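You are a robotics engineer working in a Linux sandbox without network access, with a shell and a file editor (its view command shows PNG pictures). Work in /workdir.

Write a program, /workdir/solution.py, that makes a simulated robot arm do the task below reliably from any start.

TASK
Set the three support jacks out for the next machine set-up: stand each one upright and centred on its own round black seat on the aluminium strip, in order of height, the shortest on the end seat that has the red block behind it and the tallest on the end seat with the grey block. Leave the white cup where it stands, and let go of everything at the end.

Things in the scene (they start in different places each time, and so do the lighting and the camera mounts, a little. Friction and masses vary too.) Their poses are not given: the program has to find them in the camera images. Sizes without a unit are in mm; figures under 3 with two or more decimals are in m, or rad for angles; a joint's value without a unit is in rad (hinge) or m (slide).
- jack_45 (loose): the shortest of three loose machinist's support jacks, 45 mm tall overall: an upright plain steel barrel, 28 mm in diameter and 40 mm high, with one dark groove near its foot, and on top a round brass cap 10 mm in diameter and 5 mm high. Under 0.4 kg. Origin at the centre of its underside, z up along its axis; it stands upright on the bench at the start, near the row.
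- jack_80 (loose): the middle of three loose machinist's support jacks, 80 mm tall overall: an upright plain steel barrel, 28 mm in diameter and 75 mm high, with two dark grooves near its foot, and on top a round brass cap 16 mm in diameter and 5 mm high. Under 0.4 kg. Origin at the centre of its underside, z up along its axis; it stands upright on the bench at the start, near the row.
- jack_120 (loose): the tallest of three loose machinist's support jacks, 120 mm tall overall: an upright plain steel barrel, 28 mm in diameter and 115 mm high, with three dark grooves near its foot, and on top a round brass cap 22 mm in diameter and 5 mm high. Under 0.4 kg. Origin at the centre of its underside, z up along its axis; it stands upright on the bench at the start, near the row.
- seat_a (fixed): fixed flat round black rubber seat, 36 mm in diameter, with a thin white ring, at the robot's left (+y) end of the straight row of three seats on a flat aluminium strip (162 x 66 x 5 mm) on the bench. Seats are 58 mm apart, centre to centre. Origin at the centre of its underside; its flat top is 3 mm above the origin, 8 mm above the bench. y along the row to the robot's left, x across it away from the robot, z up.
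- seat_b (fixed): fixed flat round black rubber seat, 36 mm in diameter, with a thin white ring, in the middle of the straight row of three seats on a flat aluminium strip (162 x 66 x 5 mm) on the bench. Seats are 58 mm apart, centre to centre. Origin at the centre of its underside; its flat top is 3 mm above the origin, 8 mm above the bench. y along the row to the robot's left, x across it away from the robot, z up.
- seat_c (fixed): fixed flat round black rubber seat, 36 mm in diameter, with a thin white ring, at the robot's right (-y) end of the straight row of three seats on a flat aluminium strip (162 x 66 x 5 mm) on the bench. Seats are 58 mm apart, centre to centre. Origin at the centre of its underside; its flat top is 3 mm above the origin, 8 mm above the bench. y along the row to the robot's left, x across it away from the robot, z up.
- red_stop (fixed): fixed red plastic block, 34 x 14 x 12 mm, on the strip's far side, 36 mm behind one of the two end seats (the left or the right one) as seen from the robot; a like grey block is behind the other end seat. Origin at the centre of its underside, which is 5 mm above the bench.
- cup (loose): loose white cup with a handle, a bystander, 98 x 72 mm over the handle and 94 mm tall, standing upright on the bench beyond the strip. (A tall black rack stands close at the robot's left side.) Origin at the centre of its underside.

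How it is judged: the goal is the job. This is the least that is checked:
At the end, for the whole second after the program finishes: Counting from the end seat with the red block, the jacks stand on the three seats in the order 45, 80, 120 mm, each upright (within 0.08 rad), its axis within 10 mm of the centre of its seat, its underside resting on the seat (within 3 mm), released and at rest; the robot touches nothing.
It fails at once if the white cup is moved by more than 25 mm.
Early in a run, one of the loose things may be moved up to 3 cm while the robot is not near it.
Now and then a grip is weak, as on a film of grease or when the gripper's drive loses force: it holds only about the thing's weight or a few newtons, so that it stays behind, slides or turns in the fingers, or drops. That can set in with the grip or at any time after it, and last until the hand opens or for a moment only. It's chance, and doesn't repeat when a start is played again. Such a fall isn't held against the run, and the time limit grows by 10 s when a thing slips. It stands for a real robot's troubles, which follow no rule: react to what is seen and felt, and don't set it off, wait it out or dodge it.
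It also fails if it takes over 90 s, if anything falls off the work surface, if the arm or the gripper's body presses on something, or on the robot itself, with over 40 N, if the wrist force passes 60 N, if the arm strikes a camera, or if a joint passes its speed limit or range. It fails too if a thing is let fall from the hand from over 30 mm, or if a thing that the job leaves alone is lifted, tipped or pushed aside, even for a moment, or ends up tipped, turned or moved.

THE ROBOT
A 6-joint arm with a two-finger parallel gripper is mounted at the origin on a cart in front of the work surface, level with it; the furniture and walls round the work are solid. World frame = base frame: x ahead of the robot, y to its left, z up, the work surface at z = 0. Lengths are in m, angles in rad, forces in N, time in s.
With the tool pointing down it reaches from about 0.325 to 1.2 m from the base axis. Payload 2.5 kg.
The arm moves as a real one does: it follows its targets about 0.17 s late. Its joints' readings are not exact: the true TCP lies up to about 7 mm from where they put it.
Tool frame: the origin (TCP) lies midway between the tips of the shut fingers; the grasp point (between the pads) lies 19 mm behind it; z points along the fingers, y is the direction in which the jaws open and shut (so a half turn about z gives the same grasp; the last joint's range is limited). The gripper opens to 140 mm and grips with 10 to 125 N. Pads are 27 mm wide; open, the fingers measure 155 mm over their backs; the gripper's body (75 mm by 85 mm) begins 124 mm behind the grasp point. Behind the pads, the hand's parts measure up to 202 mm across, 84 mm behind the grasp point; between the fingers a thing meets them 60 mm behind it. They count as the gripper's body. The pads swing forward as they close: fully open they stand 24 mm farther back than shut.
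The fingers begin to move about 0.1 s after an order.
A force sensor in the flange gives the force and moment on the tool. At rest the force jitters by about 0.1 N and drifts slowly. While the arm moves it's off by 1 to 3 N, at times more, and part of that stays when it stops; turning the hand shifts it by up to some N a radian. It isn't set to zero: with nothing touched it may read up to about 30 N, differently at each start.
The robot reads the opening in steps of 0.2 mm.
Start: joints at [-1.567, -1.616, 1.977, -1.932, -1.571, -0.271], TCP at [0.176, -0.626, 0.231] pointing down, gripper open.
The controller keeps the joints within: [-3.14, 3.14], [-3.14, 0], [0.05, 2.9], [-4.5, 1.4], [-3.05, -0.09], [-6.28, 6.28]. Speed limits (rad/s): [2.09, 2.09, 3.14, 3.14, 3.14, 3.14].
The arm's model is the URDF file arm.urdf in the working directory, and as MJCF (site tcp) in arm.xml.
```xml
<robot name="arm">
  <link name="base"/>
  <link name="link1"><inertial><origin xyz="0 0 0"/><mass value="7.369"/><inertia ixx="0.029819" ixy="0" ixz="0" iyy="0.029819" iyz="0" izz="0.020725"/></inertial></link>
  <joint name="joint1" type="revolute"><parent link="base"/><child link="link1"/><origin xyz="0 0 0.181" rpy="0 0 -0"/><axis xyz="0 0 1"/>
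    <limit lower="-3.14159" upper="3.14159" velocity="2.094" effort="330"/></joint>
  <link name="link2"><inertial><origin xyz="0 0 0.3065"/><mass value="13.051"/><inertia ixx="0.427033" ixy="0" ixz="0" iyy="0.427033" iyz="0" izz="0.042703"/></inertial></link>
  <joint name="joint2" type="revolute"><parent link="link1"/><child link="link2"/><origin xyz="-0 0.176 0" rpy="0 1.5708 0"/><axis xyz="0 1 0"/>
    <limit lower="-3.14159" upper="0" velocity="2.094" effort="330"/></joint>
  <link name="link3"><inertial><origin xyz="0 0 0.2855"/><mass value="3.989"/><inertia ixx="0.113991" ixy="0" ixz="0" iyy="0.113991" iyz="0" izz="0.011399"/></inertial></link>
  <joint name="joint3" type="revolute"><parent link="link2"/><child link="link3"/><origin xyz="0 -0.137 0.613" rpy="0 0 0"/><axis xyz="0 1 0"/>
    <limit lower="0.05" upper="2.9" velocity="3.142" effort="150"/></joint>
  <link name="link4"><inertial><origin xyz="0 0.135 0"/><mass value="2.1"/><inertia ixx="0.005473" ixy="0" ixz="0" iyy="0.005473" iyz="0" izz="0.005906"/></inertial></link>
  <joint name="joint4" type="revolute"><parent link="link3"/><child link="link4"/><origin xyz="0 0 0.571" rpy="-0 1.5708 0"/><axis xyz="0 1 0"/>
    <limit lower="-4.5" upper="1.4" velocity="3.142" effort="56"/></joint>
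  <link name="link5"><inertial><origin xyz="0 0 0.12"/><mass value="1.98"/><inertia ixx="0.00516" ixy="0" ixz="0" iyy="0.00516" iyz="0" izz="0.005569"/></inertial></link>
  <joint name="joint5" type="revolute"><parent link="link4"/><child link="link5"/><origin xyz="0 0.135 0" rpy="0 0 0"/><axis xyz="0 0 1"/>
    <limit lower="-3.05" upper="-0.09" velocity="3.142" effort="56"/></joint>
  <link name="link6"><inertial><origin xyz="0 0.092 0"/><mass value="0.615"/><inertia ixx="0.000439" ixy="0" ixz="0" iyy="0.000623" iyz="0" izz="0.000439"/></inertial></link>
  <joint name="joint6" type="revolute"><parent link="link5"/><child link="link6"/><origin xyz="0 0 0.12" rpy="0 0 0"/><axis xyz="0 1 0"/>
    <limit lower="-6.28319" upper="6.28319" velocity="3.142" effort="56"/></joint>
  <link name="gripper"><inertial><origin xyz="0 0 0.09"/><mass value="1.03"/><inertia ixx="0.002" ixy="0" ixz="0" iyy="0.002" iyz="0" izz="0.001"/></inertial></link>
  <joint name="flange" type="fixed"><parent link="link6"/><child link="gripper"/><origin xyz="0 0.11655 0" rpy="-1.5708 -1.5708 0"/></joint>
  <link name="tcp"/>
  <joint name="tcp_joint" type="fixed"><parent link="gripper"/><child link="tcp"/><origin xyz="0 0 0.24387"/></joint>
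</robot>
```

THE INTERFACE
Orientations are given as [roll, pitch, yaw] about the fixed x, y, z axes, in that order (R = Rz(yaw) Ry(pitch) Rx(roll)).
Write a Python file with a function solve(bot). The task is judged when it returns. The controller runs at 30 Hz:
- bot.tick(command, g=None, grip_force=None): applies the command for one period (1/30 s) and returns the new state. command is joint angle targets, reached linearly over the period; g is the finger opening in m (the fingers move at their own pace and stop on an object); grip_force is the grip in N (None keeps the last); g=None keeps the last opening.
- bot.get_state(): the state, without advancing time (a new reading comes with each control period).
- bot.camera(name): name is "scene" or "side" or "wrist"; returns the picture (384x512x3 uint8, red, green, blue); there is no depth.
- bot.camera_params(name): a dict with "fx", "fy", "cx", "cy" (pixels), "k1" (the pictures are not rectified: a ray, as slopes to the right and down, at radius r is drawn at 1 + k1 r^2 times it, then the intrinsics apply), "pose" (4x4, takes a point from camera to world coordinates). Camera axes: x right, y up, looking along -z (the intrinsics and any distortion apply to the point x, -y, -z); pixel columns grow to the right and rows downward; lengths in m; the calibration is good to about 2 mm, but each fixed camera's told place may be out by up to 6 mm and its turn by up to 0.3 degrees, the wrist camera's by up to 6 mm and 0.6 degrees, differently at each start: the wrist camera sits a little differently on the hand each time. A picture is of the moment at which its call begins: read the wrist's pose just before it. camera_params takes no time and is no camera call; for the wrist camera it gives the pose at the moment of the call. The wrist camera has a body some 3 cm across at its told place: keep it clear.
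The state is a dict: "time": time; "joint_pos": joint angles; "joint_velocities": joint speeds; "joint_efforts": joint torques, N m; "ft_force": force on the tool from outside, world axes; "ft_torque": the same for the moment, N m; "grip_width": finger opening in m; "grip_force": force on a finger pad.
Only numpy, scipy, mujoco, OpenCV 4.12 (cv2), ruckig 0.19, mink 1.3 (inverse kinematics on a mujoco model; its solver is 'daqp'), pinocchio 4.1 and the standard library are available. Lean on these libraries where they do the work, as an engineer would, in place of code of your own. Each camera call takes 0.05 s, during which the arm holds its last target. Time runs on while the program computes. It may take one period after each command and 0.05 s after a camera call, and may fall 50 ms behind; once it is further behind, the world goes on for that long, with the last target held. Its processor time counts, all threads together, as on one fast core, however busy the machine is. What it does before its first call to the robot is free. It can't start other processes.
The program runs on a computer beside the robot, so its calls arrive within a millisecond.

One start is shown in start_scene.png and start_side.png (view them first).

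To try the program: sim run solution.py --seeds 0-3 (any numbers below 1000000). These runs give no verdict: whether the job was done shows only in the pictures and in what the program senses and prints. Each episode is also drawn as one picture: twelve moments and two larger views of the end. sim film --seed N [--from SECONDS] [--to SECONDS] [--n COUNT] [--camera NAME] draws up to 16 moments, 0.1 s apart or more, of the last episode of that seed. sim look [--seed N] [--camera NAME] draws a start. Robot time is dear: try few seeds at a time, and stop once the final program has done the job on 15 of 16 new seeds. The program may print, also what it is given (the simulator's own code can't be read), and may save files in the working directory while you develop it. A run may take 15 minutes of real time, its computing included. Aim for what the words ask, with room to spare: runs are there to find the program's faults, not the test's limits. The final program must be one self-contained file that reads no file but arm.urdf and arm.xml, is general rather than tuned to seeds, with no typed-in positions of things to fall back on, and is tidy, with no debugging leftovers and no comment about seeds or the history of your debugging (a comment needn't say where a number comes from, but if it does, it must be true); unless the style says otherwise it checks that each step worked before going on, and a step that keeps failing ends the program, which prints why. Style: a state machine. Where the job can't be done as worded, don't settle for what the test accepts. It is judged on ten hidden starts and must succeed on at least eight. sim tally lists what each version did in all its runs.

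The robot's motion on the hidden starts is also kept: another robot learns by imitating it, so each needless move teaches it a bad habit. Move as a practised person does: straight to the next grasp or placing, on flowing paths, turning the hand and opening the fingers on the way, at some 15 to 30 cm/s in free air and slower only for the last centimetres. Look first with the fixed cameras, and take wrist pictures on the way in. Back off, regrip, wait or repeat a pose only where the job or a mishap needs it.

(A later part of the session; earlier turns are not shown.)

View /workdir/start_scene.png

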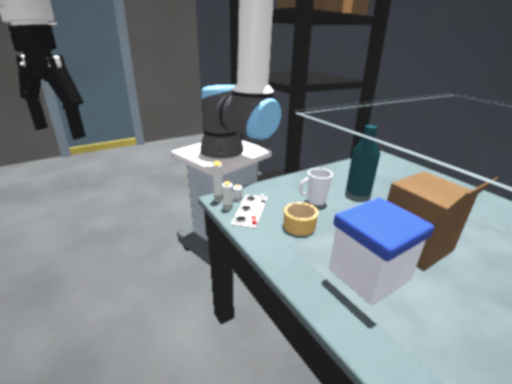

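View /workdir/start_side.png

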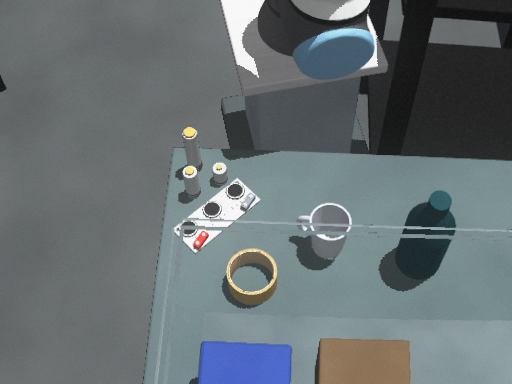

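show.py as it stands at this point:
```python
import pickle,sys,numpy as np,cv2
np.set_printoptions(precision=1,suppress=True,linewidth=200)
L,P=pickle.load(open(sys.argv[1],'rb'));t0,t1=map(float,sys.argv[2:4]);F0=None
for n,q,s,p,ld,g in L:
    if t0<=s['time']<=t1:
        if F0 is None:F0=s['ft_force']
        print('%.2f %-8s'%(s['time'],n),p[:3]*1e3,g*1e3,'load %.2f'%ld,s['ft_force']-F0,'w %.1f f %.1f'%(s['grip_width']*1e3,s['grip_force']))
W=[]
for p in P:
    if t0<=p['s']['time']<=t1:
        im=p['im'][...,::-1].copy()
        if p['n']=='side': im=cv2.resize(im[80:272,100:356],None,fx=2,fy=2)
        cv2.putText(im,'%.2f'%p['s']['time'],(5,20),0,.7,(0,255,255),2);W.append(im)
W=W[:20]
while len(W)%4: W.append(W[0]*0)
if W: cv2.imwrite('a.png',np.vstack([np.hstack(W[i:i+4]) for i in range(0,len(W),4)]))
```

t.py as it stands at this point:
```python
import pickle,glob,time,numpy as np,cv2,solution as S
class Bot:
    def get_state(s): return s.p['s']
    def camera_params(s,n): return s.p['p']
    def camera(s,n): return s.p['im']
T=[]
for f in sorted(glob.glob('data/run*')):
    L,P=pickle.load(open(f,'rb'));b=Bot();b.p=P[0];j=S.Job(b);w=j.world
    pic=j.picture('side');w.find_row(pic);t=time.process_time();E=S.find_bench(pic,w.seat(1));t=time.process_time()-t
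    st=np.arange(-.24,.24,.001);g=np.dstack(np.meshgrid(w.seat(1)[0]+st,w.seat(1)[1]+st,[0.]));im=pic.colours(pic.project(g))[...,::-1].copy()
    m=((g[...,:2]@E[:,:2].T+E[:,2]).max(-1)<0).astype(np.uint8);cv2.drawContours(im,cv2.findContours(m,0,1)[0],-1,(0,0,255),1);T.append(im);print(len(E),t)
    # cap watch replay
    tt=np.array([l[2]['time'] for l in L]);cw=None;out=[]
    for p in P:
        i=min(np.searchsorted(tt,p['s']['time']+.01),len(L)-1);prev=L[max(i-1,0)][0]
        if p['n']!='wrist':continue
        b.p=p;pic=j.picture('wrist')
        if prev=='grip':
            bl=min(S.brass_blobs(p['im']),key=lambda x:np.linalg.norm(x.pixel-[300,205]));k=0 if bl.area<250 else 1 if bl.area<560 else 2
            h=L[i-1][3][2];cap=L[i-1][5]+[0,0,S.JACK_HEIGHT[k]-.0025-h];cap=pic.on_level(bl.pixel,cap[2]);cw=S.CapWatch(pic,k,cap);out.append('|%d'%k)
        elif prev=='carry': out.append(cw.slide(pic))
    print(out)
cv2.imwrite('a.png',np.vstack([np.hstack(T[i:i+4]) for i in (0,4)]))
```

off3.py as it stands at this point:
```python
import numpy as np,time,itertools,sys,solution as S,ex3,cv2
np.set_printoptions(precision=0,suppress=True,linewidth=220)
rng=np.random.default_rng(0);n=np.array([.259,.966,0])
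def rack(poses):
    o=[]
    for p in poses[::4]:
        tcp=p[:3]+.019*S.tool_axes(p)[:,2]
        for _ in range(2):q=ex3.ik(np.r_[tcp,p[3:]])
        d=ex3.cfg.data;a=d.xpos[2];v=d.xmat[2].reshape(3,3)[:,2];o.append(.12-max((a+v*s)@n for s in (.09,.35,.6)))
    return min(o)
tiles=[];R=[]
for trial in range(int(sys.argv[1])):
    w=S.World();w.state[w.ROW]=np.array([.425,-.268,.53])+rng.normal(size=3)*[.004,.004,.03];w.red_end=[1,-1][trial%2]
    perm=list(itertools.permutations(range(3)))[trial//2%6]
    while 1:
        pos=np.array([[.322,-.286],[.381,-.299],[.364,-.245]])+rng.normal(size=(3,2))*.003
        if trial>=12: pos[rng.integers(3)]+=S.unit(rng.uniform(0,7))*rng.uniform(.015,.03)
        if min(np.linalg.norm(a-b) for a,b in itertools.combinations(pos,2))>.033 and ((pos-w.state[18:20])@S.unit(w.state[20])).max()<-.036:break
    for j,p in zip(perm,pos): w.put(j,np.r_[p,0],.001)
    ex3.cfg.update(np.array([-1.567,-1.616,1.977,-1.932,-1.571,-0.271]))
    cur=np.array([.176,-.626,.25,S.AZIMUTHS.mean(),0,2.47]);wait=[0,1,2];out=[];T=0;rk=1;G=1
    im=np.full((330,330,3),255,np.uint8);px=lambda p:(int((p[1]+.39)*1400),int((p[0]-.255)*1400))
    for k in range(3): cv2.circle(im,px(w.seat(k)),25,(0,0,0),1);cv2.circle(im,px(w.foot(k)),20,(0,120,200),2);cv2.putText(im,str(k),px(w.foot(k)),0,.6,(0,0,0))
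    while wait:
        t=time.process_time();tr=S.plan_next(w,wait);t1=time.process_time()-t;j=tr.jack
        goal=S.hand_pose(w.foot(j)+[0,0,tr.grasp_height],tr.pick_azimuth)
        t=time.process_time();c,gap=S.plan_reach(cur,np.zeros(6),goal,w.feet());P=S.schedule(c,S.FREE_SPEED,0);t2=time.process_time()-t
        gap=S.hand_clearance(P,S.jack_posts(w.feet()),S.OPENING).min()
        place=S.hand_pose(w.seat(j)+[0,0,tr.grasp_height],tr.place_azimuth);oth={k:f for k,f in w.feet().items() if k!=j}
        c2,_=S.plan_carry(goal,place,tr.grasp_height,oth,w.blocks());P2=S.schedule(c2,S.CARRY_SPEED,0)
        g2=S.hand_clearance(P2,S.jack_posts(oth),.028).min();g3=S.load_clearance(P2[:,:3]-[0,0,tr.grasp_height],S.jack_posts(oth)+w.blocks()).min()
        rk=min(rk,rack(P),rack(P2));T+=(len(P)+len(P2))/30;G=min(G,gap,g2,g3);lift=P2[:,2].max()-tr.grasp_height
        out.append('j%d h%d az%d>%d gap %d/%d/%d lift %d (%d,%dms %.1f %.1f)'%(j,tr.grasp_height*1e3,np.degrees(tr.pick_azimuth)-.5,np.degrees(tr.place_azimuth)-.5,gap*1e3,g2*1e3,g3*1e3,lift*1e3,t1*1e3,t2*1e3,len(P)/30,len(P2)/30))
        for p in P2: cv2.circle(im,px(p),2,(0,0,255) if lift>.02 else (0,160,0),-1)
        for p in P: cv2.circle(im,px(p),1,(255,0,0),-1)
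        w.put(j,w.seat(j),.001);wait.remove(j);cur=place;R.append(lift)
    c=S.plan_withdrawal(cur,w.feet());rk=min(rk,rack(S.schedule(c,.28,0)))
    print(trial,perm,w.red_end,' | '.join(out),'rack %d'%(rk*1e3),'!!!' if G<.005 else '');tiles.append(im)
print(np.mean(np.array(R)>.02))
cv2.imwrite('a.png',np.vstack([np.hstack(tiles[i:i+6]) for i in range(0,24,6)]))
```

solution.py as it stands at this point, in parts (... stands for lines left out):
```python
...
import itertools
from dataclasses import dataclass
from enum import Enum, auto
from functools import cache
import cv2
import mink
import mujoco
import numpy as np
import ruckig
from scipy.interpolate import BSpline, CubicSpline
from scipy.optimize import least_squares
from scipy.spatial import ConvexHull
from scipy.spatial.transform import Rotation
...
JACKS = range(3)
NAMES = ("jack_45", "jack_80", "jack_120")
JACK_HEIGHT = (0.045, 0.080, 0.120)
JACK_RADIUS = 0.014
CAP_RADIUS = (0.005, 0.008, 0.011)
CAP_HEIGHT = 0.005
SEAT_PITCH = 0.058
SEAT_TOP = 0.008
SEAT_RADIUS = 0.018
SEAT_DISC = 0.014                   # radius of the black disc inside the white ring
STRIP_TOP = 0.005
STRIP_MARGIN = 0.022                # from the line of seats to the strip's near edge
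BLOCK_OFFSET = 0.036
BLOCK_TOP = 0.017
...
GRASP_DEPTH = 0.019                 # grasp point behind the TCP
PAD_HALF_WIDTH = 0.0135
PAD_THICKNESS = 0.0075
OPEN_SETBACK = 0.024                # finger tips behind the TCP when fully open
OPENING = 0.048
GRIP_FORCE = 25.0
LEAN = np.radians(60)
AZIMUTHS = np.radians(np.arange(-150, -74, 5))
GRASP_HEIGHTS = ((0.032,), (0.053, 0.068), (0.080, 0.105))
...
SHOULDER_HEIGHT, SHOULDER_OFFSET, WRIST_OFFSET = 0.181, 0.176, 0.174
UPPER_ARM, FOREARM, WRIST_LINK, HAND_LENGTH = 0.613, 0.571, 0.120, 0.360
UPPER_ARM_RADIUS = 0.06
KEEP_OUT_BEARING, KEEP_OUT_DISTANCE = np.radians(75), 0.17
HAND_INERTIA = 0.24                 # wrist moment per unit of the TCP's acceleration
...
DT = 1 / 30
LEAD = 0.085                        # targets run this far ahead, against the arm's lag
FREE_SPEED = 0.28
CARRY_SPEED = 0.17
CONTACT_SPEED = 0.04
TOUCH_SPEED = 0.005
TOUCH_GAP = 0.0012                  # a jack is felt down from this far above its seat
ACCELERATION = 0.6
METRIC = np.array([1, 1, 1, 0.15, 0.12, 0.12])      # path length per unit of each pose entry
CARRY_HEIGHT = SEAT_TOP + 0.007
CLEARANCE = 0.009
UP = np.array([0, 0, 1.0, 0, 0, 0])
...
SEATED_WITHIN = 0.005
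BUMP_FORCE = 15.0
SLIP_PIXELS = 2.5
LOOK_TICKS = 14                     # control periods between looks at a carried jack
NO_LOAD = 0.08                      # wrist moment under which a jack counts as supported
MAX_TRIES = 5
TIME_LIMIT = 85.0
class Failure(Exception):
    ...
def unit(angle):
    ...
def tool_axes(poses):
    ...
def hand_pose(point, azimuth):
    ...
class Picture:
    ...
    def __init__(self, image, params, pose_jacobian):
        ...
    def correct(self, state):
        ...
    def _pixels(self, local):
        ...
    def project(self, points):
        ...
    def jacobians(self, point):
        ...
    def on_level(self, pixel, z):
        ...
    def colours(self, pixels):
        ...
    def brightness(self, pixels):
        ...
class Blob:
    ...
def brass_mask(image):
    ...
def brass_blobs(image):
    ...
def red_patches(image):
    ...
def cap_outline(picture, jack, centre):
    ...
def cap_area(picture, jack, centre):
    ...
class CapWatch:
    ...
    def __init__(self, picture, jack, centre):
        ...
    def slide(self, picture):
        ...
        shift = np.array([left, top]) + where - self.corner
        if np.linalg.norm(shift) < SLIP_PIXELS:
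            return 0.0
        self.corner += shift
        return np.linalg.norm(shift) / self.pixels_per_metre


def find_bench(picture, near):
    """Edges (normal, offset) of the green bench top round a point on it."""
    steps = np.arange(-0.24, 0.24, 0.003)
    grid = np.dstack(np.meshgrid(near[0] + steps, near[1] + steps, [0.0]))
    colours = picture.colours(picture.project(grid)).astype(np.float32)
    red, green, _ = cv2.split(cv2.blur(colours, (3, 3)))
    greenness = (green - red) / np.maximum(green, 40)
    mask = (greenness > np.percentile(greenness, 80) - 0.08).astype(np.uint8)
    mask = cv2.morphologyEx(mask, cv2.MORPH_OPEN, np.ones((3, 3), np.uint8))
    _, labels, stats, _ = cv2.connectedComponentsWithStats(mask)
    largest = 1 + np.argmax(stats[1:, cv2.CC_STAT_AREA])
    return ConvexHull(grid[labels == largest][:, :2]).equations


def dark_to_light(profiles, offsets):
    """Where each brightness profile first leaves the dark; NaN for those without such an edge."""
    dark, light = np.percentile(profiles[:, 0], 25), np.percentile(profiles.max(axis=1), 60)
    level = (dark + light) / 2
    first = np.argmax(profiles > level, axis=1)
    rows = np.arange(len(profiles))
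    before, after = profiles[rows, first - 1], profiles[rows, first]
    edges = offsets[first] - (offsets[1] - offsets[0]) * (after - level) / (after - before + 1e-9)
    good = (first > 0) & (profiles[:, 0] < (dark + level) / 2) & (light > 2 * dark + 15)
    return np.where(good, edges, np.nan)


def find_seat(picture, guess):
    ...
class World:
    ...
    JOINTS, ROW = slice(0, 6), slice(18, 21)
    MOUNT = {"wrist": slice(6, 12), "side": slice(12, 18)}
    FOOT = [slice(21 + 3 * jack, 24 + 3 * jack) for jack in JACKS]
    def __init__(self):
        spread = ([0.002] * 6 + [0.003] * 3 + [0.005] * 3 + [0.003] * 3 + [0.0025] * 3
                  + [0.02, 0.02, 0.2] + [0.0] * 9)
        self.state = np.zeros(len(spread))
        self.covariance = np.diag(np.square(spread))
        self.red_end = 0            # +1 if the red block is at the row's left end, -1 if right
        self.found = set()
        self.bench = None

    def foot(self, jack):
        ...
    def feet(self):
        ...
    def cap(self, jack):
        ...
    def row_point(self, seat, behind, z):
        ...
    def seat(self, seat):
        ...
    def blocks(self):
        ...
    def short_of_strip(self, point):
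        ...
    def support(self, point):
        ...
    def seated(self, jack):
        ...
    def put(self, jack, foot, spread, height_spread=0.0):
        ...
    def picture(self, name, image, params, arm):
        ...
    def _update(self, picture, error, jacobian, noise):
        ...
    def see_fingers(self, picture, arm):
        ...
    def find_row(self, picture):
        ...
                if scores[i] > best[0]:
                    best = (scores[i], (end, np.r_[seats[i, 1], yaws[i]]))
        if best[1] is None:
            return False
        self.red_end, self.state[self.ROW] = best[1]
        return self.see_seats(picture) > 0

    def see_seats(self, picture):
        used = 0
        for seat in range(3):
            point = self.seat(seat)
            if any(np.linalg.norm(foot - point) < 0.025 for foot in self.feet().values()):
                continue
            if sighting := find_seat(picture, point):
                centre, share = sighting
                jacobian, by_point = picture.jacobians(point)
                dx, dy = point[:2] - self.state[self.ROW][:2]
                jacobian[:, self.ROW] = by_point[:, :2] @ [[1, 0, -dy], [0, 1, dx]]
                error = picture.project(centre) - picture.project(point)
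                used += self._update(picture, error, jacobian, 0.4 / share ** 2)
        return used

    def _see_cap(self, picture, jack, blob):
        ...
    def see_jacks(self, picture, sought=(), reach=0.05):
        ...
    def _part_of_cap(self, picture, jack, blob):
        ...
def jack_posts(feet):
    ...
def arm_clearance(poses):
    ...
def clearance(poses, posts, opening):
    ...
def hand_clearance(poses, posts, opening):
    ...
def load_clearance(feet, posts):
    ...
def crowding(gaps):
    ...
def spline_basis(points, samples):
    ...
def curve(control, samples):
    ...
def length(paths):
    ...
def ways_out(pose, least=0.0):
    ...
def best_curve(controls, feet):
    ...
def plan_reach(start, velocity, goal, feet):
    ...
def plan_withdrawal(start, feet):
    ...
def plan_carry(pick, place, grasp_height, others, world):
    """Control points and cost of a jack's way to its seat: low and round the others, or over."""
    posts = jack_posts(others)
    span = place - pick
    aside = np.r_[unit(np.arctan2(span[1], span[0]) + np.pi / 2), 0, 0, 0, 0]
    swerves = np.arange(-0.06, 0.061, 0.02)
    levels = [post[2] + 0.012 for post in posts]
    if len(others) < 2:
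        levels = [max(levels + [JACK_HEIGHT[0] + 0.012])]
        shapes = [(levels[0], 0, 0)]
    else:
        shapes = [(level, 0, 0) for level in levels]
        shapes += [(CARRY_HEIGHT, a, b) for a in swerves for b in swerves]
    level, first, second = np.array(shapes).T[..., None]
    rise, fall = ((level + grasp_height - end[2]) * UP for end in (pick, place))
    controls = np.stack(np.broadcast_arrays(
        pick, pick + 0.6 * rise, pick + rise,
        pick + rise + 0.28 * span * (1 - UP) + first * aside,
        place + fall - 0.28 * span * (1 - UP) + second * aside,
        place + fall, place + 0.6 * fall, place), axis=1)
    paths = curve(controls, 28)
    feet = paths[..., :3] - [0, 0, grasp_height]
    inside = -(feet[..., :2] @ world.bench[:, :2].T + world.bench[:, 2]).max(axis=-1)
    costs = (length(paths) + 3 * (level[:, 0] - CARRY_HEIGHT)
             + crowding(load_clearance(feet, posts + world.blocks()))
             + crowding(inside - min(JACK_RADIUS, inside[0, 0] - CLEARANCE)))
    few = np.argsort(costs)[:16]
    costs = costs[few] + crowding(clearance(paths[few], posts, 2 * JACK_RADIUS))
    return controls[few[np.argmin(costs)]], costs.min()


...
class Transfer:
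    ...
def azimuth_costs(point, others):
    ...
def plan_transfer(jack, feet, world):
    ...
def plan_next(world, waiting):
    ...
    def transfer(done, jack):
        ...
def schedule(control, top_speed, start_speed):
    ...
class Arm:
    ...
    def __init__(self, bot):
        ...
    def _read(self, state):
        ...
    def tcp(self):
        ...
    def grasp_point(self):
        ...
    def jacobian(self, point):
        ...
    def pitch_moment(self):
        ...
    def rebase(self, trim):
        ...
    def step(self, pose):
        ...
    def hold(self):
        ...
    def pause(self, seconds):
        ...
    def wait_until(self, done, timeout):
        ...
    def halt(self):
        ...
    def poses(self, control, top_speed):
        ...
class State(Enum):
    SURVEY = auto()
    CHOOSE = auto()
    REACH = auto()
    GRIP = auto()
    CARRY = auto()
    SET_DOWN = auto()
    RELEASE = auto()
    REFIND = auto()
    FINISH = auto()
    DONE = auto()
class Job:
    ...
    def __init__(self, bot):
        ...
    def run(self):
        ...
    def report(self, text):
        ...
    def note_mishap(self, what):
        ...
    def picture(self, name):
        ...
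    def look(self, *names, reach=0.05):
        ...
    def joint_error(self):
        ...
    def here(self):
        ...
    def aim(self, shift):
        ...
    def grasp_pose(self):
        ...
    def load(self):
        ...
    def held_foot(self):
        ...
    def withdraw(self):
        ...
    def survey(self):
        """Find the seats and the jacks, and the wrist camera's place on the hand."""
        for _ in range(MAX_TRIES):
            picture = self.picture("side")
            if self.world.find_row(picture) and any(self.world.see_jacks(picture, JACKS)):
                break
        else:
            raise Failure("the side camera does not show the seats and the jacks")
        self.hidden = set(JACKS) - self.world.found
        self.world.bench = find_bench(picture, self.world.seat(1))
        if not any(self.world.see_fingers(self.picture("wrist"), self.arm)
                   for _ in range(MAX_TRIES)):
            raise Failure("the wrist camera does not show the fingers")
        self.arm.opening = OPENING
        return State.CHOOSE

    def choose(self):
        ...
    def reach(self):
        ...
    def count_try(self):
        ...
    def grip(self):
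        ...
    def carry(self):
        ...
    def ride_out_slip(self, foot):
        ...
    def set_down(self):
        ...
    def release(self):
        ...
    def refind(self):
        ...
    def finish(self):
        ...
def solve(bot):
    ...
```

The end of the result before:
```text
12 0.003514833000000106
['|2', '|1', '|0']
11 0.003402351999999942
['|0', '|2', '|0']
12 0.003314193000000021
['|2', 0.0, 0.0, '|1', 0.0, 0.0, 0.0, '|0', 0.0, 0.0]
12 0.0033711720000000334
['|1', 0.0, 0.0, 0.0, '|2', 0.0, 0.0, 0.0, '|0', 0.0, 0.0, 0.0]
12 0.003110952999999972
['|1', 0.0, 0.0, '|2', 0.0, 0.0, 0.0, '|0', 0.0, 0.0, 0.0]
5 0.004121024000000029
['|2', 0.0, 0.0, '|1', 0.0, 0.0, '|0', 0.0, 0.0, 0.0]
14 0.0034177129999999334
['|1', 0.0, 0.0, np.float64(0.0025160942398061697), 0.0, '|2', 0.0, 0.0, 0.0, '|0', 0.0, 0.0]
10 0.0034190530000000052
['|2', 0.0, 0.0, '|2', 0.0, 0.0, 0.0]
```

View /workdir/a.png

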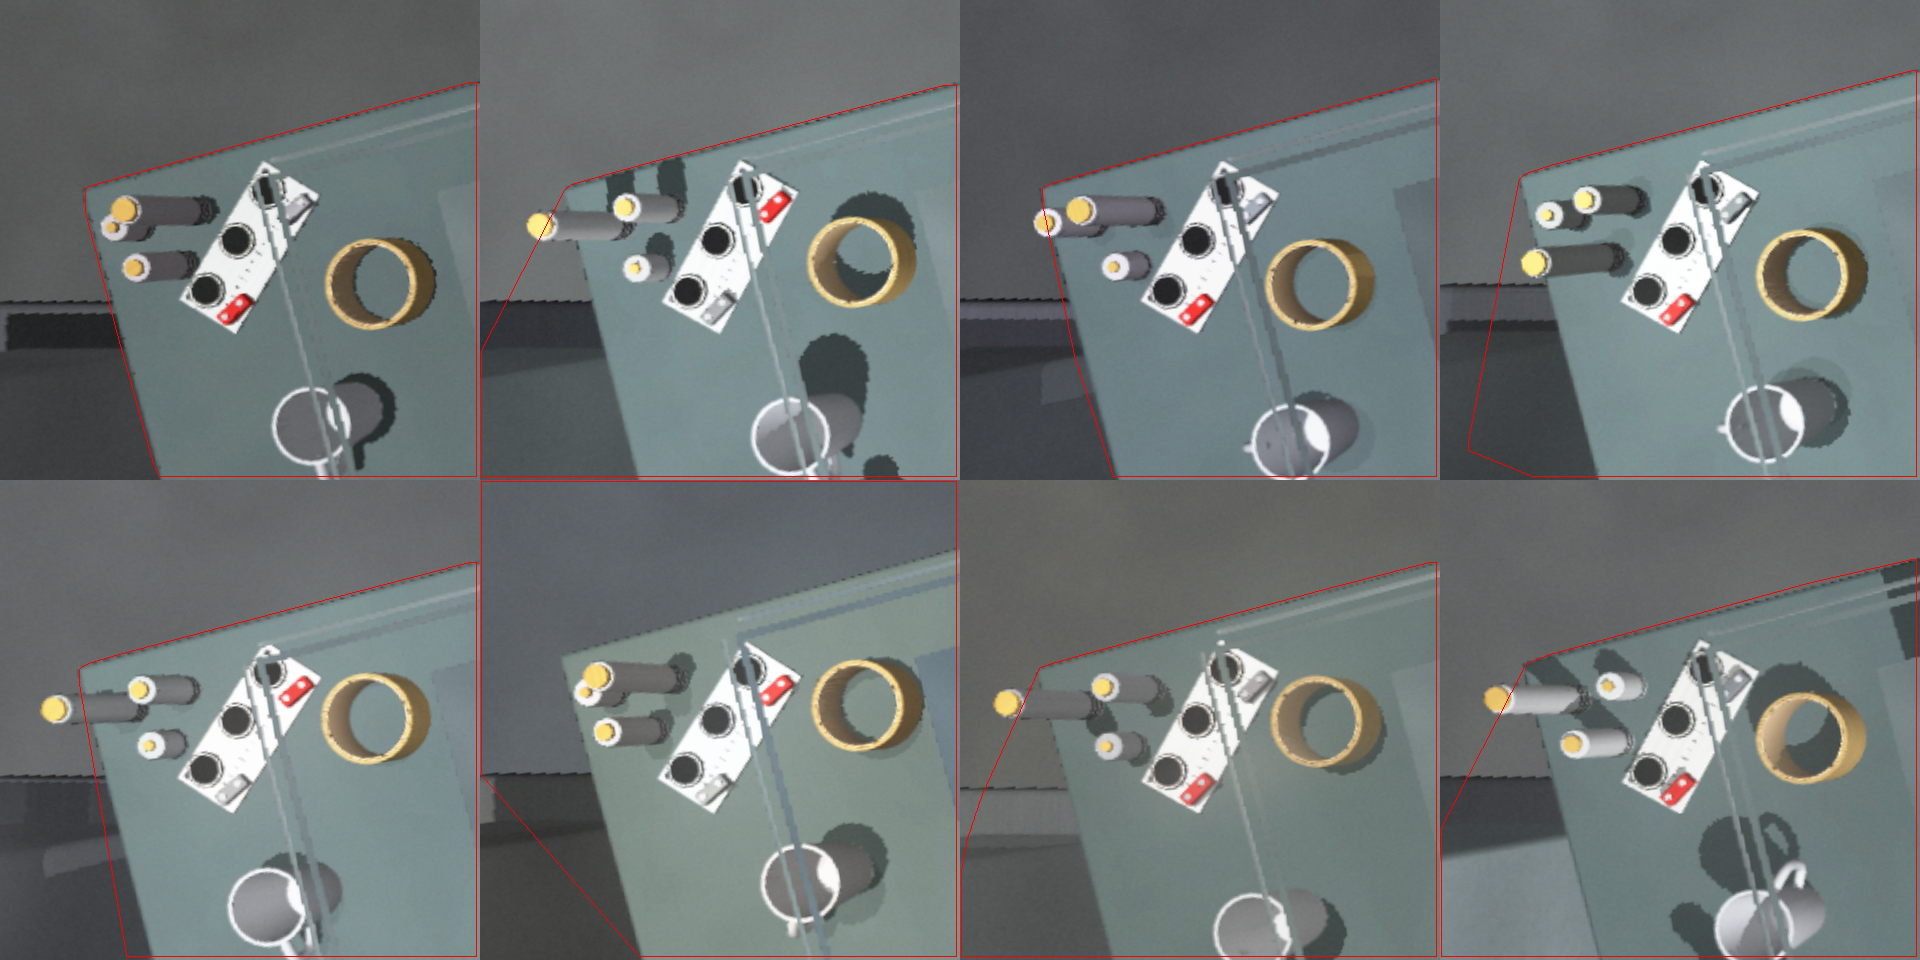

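```bash
cd /workdir; python - <<'E'
s=open('solution.py').read()
def rep(a,b):
    global s
    assert s.count(a)==1,(s.count(a),a); s=s.replace(a,b)
def between(a,b,new):
    global s
    i=s.index(a);j=s.index(b,i);s=s[:i]+new+s[j:]
between("def find_bench","def dark_to_light","")
rep('''    def see_seats(self''','''    def find_bench(self, picture):
        """Outline the bench top: the evenly coloured areas that the strip lies on."""
        cell, corner = 0.002, self.seat(1)[:2] - 0.22
        steps = np.arange(220) * cell
        grid = np.dstack(np.meshgrid(corner[0] + steps, corner[1] + steps, [0.0]))
        view = cv2.blur(picture.colours(picture.project(grid)), (3, 3))
        contrast = cv2.morphologyEx(view, cv2.MORPH_GRADIENT, np.ones((3, 3), np.uint8))
        _, labels = cv2.connectedComponents((contrast.max(axis=2) < 7).astype(np.uint8), connectivity=4)
        beside = [self.row_point(seat, -STRIP_MARGIN - 0.01, 0)[:2] for seat in np.arange(0, 2, 0.2)]
        beside += [self.row_point(seat, BLOCK_OFFSET + 0.025, 0)[:2] for seat in np.arange(0, 2, 0.2)]
        columns, rows = np.rint((beside - corner) / cell).astype(int).T
        top = grid[np.isin(labels, labels[rows, columns]) & (labels > 0)][:, :2]
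        feet = [foot[:2] + JACK_RADIUS * unit(np.arange(8) * np.pi / 4) for foot in self.feet().values()]
        self.bench = ConvexHull(np.vstack([top, beside, *feet])).equations

    def see_seats(self''')
rep("self.world.bench = find_bench(picture, self.world.seat(1))","self.world.find_bench(picture)")
rep("        self.bench = None\n","        self.bench = None           # edges of the bench top, as (normal, offset)\n")
open('solution.py','w').write(s)
t=open('t.py').read()
t=t.replace("t=time.process_time();E=S.find_bench(pic,w.seat(1));","w.see_jacks(pic,S.JACKS);t=time.process_time();w.find_bench(pic);E=w.bench;")
t=t.replace("elif prev=='carry': out.append(cw.slide(pic))","""elif prev=='carry':
            out.append(cw.slide(pic))
            if out[-1]: print(f,p['s']['time']);cv2.imwrite('b.png',cv2.resize(np.hstack([x[170:250,260:340,::-1] for x in (ref,p['im'])]+[np.dstack([S.brass_mask(x)[170:250,260:340]*255]*3) for x in (ref,p['im'])]),None,fx=5,fy=5,interpolation=0));print(cw.corner,cw.pattern)""").replace("out.append('|%d'%k)","out.append('|%d'%k);ref=p['im']")
open('t.py','w').write(t)
E
python t.py
```

View /workdir/a.png

View /workdir/b.png

```text
11 0.0064643250000000485
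['|2', '|1', '|0']
12 0.005857525000000141
['|0', '|2', '|0']
12 0.006544544999999902
['|2', 0.0, 0.0, '|1', 0.0, 0.0, 0.0, '|0', 0.0, 0.0]
12 0.006166324999999917
['|1', 0.0, 0.0, 0.0, '|2', 0.0, 0.0, 0.0, '|0', 0.0, 0.0, 0.0]
16 0.0059442240000000535
['|1', 0.0, 0.0, '|2', 0.0, 0.0, 0.0, '|0', 0.0, 0.0, 0.0]
14 0.005553305000000064
['|2', 0.0, 0.0, '|1', 0.0, 0.0, '|0', 0.0, 0.0, 0.0]
10 0.005859744000000111
data/run_1799225634065.pkl 3.9333
[278 206] [[0 0 1 1 1 1 1 1 1 1 1 1 1 1 1 1 1 1 1 1 1 1 1 1 1 1 1 1 0]
 [0 0 1 1 1 1 1 1 1 1 1 1 1 1 1 1 1 1 1 1 1 1 1 1 1 1 1 1 0]
 [0 0 1 1 1 1 1 1 1 1 1 1 1 1 1 1 1 1 1 1 1 1 1 1 1 1 1 1 0]
 [0 0 1 1 1 1 1 1 1 1 1 1 1 1 1 1 1 1 1 1 1 1 1 1 1 1 1 1 0]
 [0 0 0 1 1 1 1 1 1 1 1 1 1 1 1 1 1 1 1 1 1 1 1 1 1 1 1 1 0]
 [0 0 0 1 1 1 1 1 1 1 1 1 1 1 1 1 1 1 1 1 1 1 1 1 1 1 1 0 0]
 [0 0 0 1 1 1 1 1 1 1 1 1 1 1 1 1 1 1 1 1 1 1 1 1 1 1 1 0 0]
 [0 0 0 0 1 1 1 1 1 1 1 1 1 1 1 1 1 1 1 1 1 1 1 1 1 1 0 0 0]
 [0 0 0 0 0 1 1 1 1 1 1 1 1 1 1 1 1 1 1 1 1 1 1 1 1 0 0 0 0]
 [0 0 0 0 0 0 0 1 1 1 1 1 1 1 1 1 1 1 1 1 1 1 1 1 1 0 0 0 0]
 [0 0 0 0 0 0 0 0 1 1 1 1 1 1 1 1 1 1 1 1 1 1 1 0 0 0 0 0 0]
 [0 0 0 0 0 0 0 0 0 0 0 1 1 1 1 1 1 1 1 1 1 0 0 0 0 0 0 0 0]
 [0 0 0 0 0 0 0 0 0 0 0 0 0 0 0 0 0 0 0 0 0 0 0 0 0 0 0 0 0]
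 [0 0 0 0 0 0 0 0 0 0 0 0 0 0 0 0 0 0 0 0 0 0 0 0 0 0 0 0 0]
 [0 0 0 0 0 0 0 0 0 0 0 0 0 0 0 0 0 0 0 0 0 0 0 0 0 0 0 0 0]
 [0 0 0 0 0 0 0 0 0 0 0 0 0 0 0 0 0 0 0 0 0 0 0 0 0 0 0 0 0]
 [0 0 0 0 0 0 0 0 0 0 0 0 0 0 0 0 0 0 0 0 0 0 0 0 0 0 0 0 0]
 [0 0 0 0 0 0 0 0 0 0 0 0 0 0 0 0 0 0 0 0 0 0 0 0 0 0 0 0 0]
 [0 0 0 0 0 0 0 0 0 0 0 0 0 0 0 0 0 0 0 0 0 0 0 0 0 0 0 0 0]]
['|1', 0.0, 0.0, np.float64(0.0025160942398061697), 0.0, '|2', 0.0, 0.0, 0.0, '|0', 0.0, 0.0]
14 0.005373094000000078
['|2', 0.0, 0.0, '|2', 0.0, 0.0, 0.0]
```

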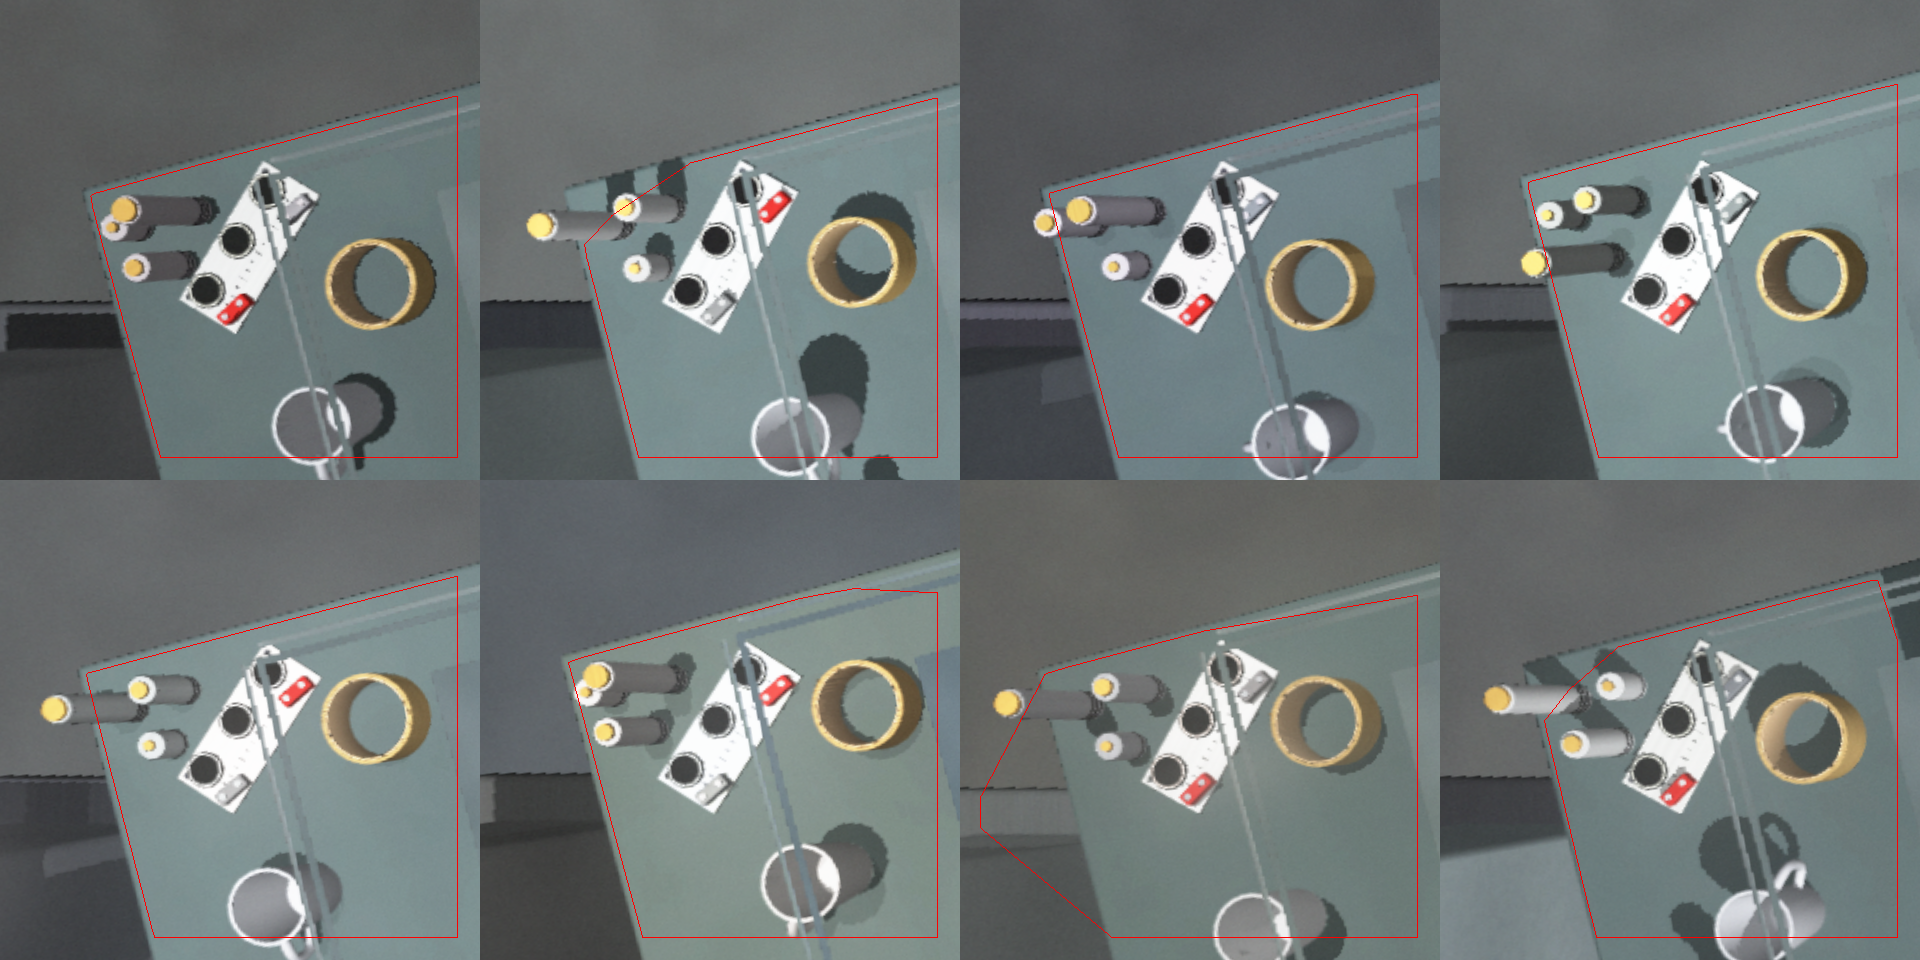

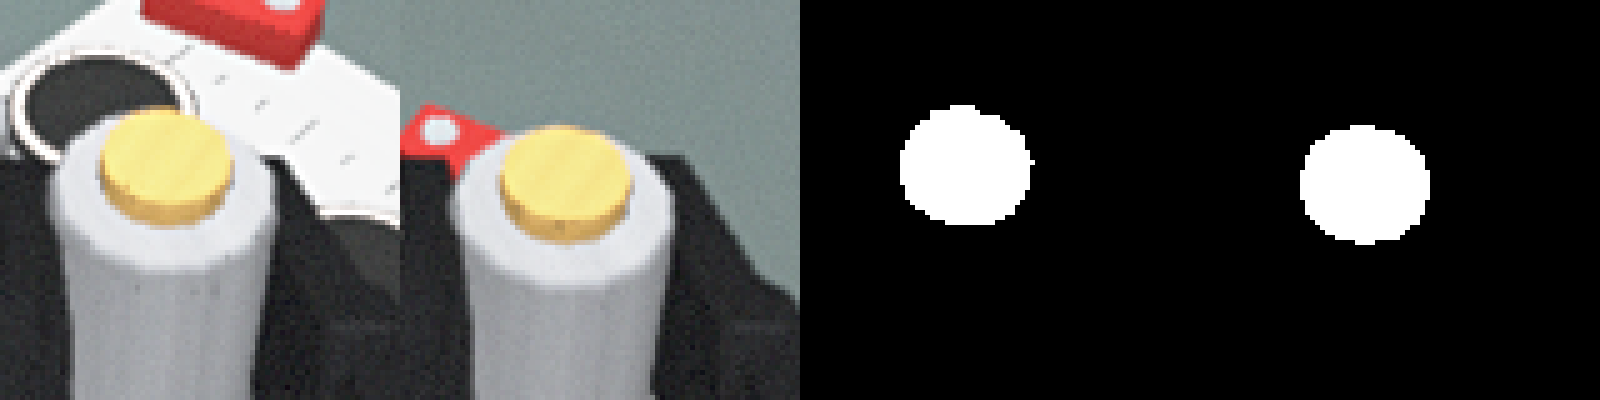

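```bash
cd /workdir; python show.py data/run_1799225634065.pkl 3.3 4.7 | cut -c1-120
sed -i 's/contrast.max(axis=2) < 7/contrast.max(axis=2) < 6/; s/crowding(inside - min(JACK_RADIUS, inside/crowding(inside - min(CLEARANCE, inside/' solution.py
sed -i 's/oth,w.blocks());P2/oth,w);P2/; s/^    perm=list/    w.bench=np.array([[-.259,-.966,-.247],[-.966,.259,.345]])\n    perm=list/' off3.py; python off3.py 180 > o.txt; grep '!!!' o.txt; grep -o 'rack.*' o.txt | sort -k2 -n | head -3; tail -1 o.txt; head -12 o.txt | grep -c 'lift [5-9]'
cat solution.py wrap.txt > dev.py; sim run dev.py --seeds 11-18 | grep -v -e drawn
```

```text
3.30 carry    [ 379.2 -302.6   55.2] [ 379.5 -304.8   54.6] load 0.61 [0. 0. 0.] w 25.4 f 27.1
3.33 carry    [ 379.2 -302.6   57.4] [ 379.5 -304.8   55. ] load 0.59 [ 0.4  0.7 -0.5] w 25.4 f 27.1
3.37 carry    [ 379.3 -302.5   60.4] [ 379.5 -304.7   55.9] load 0.59 [ 1.2  0.1 -1. ] w 25.4 f 27.0
3.40 carry    [ 379.6 -302.3   63.3] [ 379.5 -304.6   57.5] load 0.60 [ 1.   0.4 -1.3] w 25.4 f 27.0
3.48 carry    [ 380.3 -301.9   65.4] [ 379.9 -304.5   64.1] load 0.23 [1.  0.1 0.8] w 26.1 f 13.4
3.57 carry    [ 381.7 -301.    66.7] [ 380.9 -304.2   68.8] load 0.50 [ 0.9 -0.1  0. ] w 25.2 f 30.0
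3.60 carry    [ 383.9 -299.6   67.4] [ 381.4 -303.9   69.8] load 0.54 [-0.   0.1  0.6] w 25.2 f 30.0
3.63 carry    [ 386.8 -297.9   67.8] [ 382.2 -303.4   70.4] load 0.56 [-0.1 -0.6  0.5] w 25.2 f 30.0
3.67 carry    [ 390.2 -295.7   68. ] [ 383.8 -302.5   70.7] load 0.56 [-0.8 -1.3  1.1] w 25.2 f 30.0
3.70 carry    [ 394.2 -293.3   68. ] [ 386.  -301.1   70.7] load 0.56 [-1.4 -0.7  1.6] w 25.2 f 30.0
3.73 carry    [ 398.8 -290.4   68. ] [ 389.  -299.3   70.5] load 0.57 [-0.1 -0.8  0.6] w 25.2 f 30.0
3.77 carry    [ 403.6 -287.5   68. ] [ 392.7 -297.1   70.2] load 0.57 [-0.1 -0.8  1.6] w 25.2 f 30.0
3.80 carry    [ 408.5 -284.5   68. ] [ 396.9 -294.5   70. ] load 0.56 [-0.3 -1.2  1.6] w 25.2 f 30.0
3.83 carry    [ 413.  -281.7   68. ] [ 401.6 -291.6   69.7] load 0.54 [ 0.4 -0.8  0.8] w 25.2 f 30.0
3.87 carry    [ 416.9 -279.3   68. ] [ 406.5 -288.6   69.6] load 0.53 [-0.  -0.6  0.8] w 25.2 f 30.0
3.90 carry    [ 420.3 -277.2   67.9] [ 411.2 -285.6   69.5] load 0.51 [1.1 0.3 0.4] w 25.2 f 30.0
3.93 carry    [ 423.1 -275.5   67.8] [ 415.5 -282.9   69.4] load 0.52 [2.  0.8 0.7] w 25.2 f 30.0
4.02 carry    [ 425.4 -274.1   67.5] [ 423.8 -277.6   69.2] load 0.52 [1.  0.7 0.2] w 25.2 f 30.0
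4.05 carry    [ 427.  -273.1   67. ] [ 425.9 -276.2   69. ] load 0.52 [ 1.5  1.1 -0.2] w 25.2 f 30.0
4.13 carry    [ 427.8 -272.6   65.9] [ 429.2 -274.1   68.4] load 0.57 [ 1.2  0.8 -0. ] w 25.2 f 30.0
4.17 carry    [ 428.1 -272.4   64.3] [ 429.9 -273.7   68. ] load 0.50 [0.7 0.7 1.1] w 25.2 f 30.0
4.20 carry    [ 428.1 -272.4   63.1] [ 430.3 -273.5   67.5] load 0.51 [0.8 0.4 1.1] w 25.2 f 30.0
4.23 carry    [ 428.1 -272.4   62.5] [ 430.2 -273.6   66.8] load 0.59 [0.4 0.6 0.8] w 25.2 f 30.0
4.27 carry    [ 428.1 -272.4   62.3] [ 429.9 -273.8   66. ] load 0.59 [0.8 0.5 0.1] w 25.2 f 30.0
4.30 carry    [ 428.1 -272.4   62.3] [ 429.6 -273.9   65.6] load -1.35 [1.5 0.3 6.4] w 25.2 f 30.4
4.33 set_down [ 428.1 -272.4   62.3] [ 429.4 -274.1   65.6] load -0.76 [2.9 1.4 3.9] w 25.2 f 30.2
4.37 set_down [ 428.1 -272.4   62.3] [ 429.2 -274.2   65.7] load 0.24 [0.7 0.7 0.8] w 25.2 f 30.1
4.40 set_down [ 428.1 -272.4   62.1] [ 428.9 -274.3   65.9] load 0.54 [0.7 0.  0.6] w 25.2 f 30.1
4.43 set_down [ 428.1 -272.4   61.9] [ 428.8 -274.5   66.1] load 0.52 [ 0.7 -0.3  0.4] w 25.2 f 30.1
4.47 set_down [ 428.1 -272.4   61.8] [ 428.7 -274.5   66.1] load 0.54 [ 0.3 -0.1  1.1] w 25.2 f 30.1
4.50 set_down [ 428.1 -272.4   61.6] [ 428.7 -274.6   66.1] load 0.55 [0.4 0.  0.5] w 25.2 f 30.1
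4.53 set_down [ 428.1 -272.4   61.4] [ 428.6 -274.6   66. ] load 0.54 [ 0.3 -0.5  0.3] w 25.2 f 30.1
4.57 set_down [ 428.1 -272.4   61.3] [ 428.6 -274.6   65.9] load 0.56 [ 0.2 -0.1  0.3] w 25.2 f 30.1
4.60 set_down [ 428.1 -272.4   61.1] [ 428.6 -274.6   65.8] load 0.51 [ 0.7 -0.3  0.4] w 25.2 f 30.1
4.63 set_down [ 428.1 -272.4   60.9] [ 428.6 -274.6   65.6] load -0.60 [ 0.2 -0.5  4.4] w 25.2 f 30.2
4.67 release  [ 428.1 -272.4   61.3] [ 428.6 -274.6   65.6] load -1.58 [-0.2 -0.6  8. ] w 25.2 f 30.4
44 (2, 0, 1) 1 j2 h80 az-120>-120 gap 9/18/8 lift 15 (38,0ms 2.5 1.5) | j1 h53 az-140>-140 gap 9/13/20 lift 15 (11,4ms 1.6 1.0) | j0 h32 az-100>-140 gap 4/10/12 lift 15 (2,4ms 1.5 1.6) rack 47 !!!
57 (2, 0, 1) -1 j2 h105 az-115>-115 gap 9/24/4 lift 92 (44,1ms 2.5 1.9) | j0 h32 az-85>-85 gap 9/2/6 lift 15 (13,5ms 1.3 1.3) | j1 h53 az-140>-140 gap 9/3/8 lift 15 (5,5ms 1.7 1.2) rack 39 !!!
59 (2, 1, 0) -1 j2 h80 az-150>-130 gap 4/1/9 lift 14 (41,0ms 2.6 1.5) | j1 h53 az-90>-80 gap 9/11/9 lift 15 (12,5ms 1.3 1.1) | j0 h32 az-140>-140 gap 9/9/12 lift 15 (2,5ms 1.8 1.4) rack 29 !!!
107 (2, 1, 0) -1 j1 h53 az-105>-105 gap 9/24/35 lift 15 (41,0ms 2.6 0.9) | j2 h105 az-115>-115 gap 9/10/6 lift 15 (13,5ms 1.6 1.4) | j0 h32 az-150>-145 gap 9/4/11 lift 15 (2,5ms 1.3 1.5) rack 47 !!!
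153 (2, 0, 1) -1 j2 h105 az-115>-115 gap 9/14/2 lift 15 (38,0ms 2.5 1.4) | j0 h32 az-90>-90 gap 9/17/13 lift 15 (11,4ms 1.3 1.0) | j1 h53 az-135>-135 gap 8/10/16 lift 15 (4,4ms 1.6 1.1) rack 41 !!!
178 (2, 1, 0) 1 j2 h105 az-90>-90 gap 9/15/4 lift 15 (38,0ms 2.5 1.5) | j1 h68 az-125>-140 gap 9/13/29 lift 14 (12,5ms 1.6 1.0) | j0 h32 az-135>-140 gap 8/13/12 lift 15 (2,4ms 1.2 0.9) rack 39 !!!
rack 20 
rack 21 
rack 21 
0.018518518518518517
0
seed 11: ran (14.58 s)
  peaks (forces smoothed over 0.04 s; joint_speed as a share of its limit): {'wrist_N': 15.36, 'joint_speed': 0.56}
  printed:
      1.9 s  jack_45 found in a new place
    3.15 grip 2 0.105 [-115. -115.] w 26.4 inhand [-1.000e-01  0.000e+00 -1.051e+02]
    7.12 grip 1 0.053 [-140. -145.] w 25.4 inhand [ -0.2   0.  -53.2]
    10.17 grip 0 0.032 [-140. -140.] w 25.2 inhand [ -0.2   0.  -32.1]
     13.2 s  OK
    err [[-0.2, 0.4, 0.0], [0.1, 0.4, 0.0], [0.5, -0.1, 0.0]] red 1
    data/run_1799226203623.pkl
seed 12: ran (14.42 s)
  peaks (forces smoothed over 0.04 s; joint_speed as a share of its limit): {'wrist_N': 11.62, 'joint_speed': 0.62}
  printed:
      2.0 s  jack_45, jack_80 found in a new place
    3.45 grip 2 0.08 [-110. -110.] w 26.4 inhand [ -0.3   0.  -80.1]
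    7.13 grip 1 0.053 [-140. -140.] w 25.4 inhand [ -0.3   0.  -53.2]
    10.23 grip 0 0.032 [-140. -140.] w 25.2 inhand [ -0.2   0.  -32.2]
     13.0 s  OK
    err [[-0.8, 0.7, 0.0], [-1.2, 0.5, 0.0], [-1.8, 0.5, 0.0]] red 1
    data/run_1799226200363.pkl
seed 13: ran (14.07 s)
  peaks (forces smoothed over 0.04 s; joint_speed as a share of its limit): {'wrist_N': 9.84, 'joint_speed': 0.56}
  printed:
    3.08 grip 1 0.068 [-110. -110.] w 25.2 inhand [ -0.1   0.  -68. ]
    6.50 grip 2 0.105 [-115. -115.] w 26.4 inhand [-1.000e-01  0.000e+00 -1.052e+02]
    9.83 grip 0 0.032 [-85. -80.] w 25.2 inhand [ -0.1   0.  -32. ]
     12.7 s  OK
    err [[-0.1, -0.2, 0.0], [-0.4, 0.1, 0.0], [-0.9, 0.2, 0.0]] red -1
    data/run_1799226203818.pkl
seed 14: ran (14.93 s)
  peaks (forces smoothed over 0.04 s; joint_speed as a share of its limit): {'wrist_N': 9.27, 'joint_speed': 0.57}
  printed:
    3.08 grip 2 0.08 [-105. -105.] w 26.4 inhand [ -0.2   0.  -80. ]
    6.67 grip 1 0.053 [-90. -80.] w 25.4 inhand [ -0.2   0.  -53. ]
    10.77 grip 0 0.032 [-145. -145.] w 25.2 inhand [ -0.2   0.  -32.4]
     13.5 s  OK
    err [[0.4, 0.0, 0.0], [-0.7, 0.3, 0.0], [-1.7, 0.3, 0.0]] red -1
    data/run_1799226200639.pkl
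seed 15: ran (14.78 s)
  peaks (forces smoothed over 0.04 s; joint_speed as a share of its limit): {'wrist_N': 11.5, 'joint_speed': 0.57}
  printed:
      1.5 s  jack_45 found in a new place
    3.12 grip 1 0.068 [-90. -90.] w 25.2 inhand [ -0.1   0.  -68. ]
    6.65 grip 2 0.105 [-110. -110.] w 26.4 inhand [  -0.2    0.  -105.1]
    10.73 grip 0 0.032 [-140. -145.] w 25.2 inhand [ -0.3   0.  -32.4]
     13.4 s  OK
    err [[-0.2, 0.6, 0.0], [-0.6, -0.1, 0.0], [-0.9, 0.5, 0.0]] red 1
    data/run_1799226230683.pkl
seed 16: stopped at 6.17 s: the force at the wrist passed 60 N (6.17 s)
  peaks (forces smoothed over 0.04 s; joint_speed as a share of its limit): {'wrist_N': 61.36, 'joint_speed': 0.56}
  printed:
    3.08 grip 2 0.08 [-110. -110.] w 26.6 inhand [ -0.1   0.  -80. ]
      3.4 s  jack_120: it slips in the fingers
    4.75 grip 2 0.08 [-110. -110.] w 26.6 inhand [ -0.   0. -80.]
    err [[-91.6, 70.7, -8.0], [-106.3, -14.4, -8.0], [0.6, -0.0, 0.0]] red -1
    data/run_1799226224598.pkl
seed 17: ran (14.13 s)
  peaks (forces smoothed over 0.04 s; joint_speed as a share of its limit): {'wrist_N': 11.24, 'joint_speed': 0.56}
  printed:
    3.08 grip 2 0.08 [-110. -110.] w 26.6 inhand [ -0.2   0.  -80.1]
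    6.73 grip 1 0.053 [-130. -140.] w 25.4 inhand [ -0.2   0.  -53.1]
    10.37 grip 0 0.032 [-140. -140.] w 25.2 inhand [ -0.2   0.  -32.2]
     12.7 s  OK
    err [[-0.1, -0.1, 0.0], [-0.1, 0.2, 0.0], [-1.0, -0.2, 0.0]] red 1
    data/run_1799226221198.pkl
seed 18: ran (16.4 s)
  peaks (forces smoothed over 0.04 s; joint_speed as a share of its limit): {'wrist_N': 15.31, 'joint_speed': 0.56}
  printed:
      1.4 s  jack_120 found in a new place
    3.05 grip 2 0.08 [-110. -110.] w 26.6 inhand [ -0.1   0.  -80.1]
    7.28 grip 1 0.053 [-145. -145.] w 25.4 inhand [ -0.2   0.  -53.2]
    10.30 grip 0 0.032 [-140. -140.] w 25.2 inhand [ -0.1   0.  -32.2]
     10.7 s  jack_45: it slips in the fingers
    12.15 grip 0 0.032 [-140. -140.] w 25.2 inhand [ -0.1   0.  -32. ]
     15.0 s  OK
    err [[-0.4, 0.0, 0.0], [-0.6, 1.0, 0.0], [-1.0, -0.5, 0.0]] red 1
    data/run_1799226235370.pkl
8 run
```

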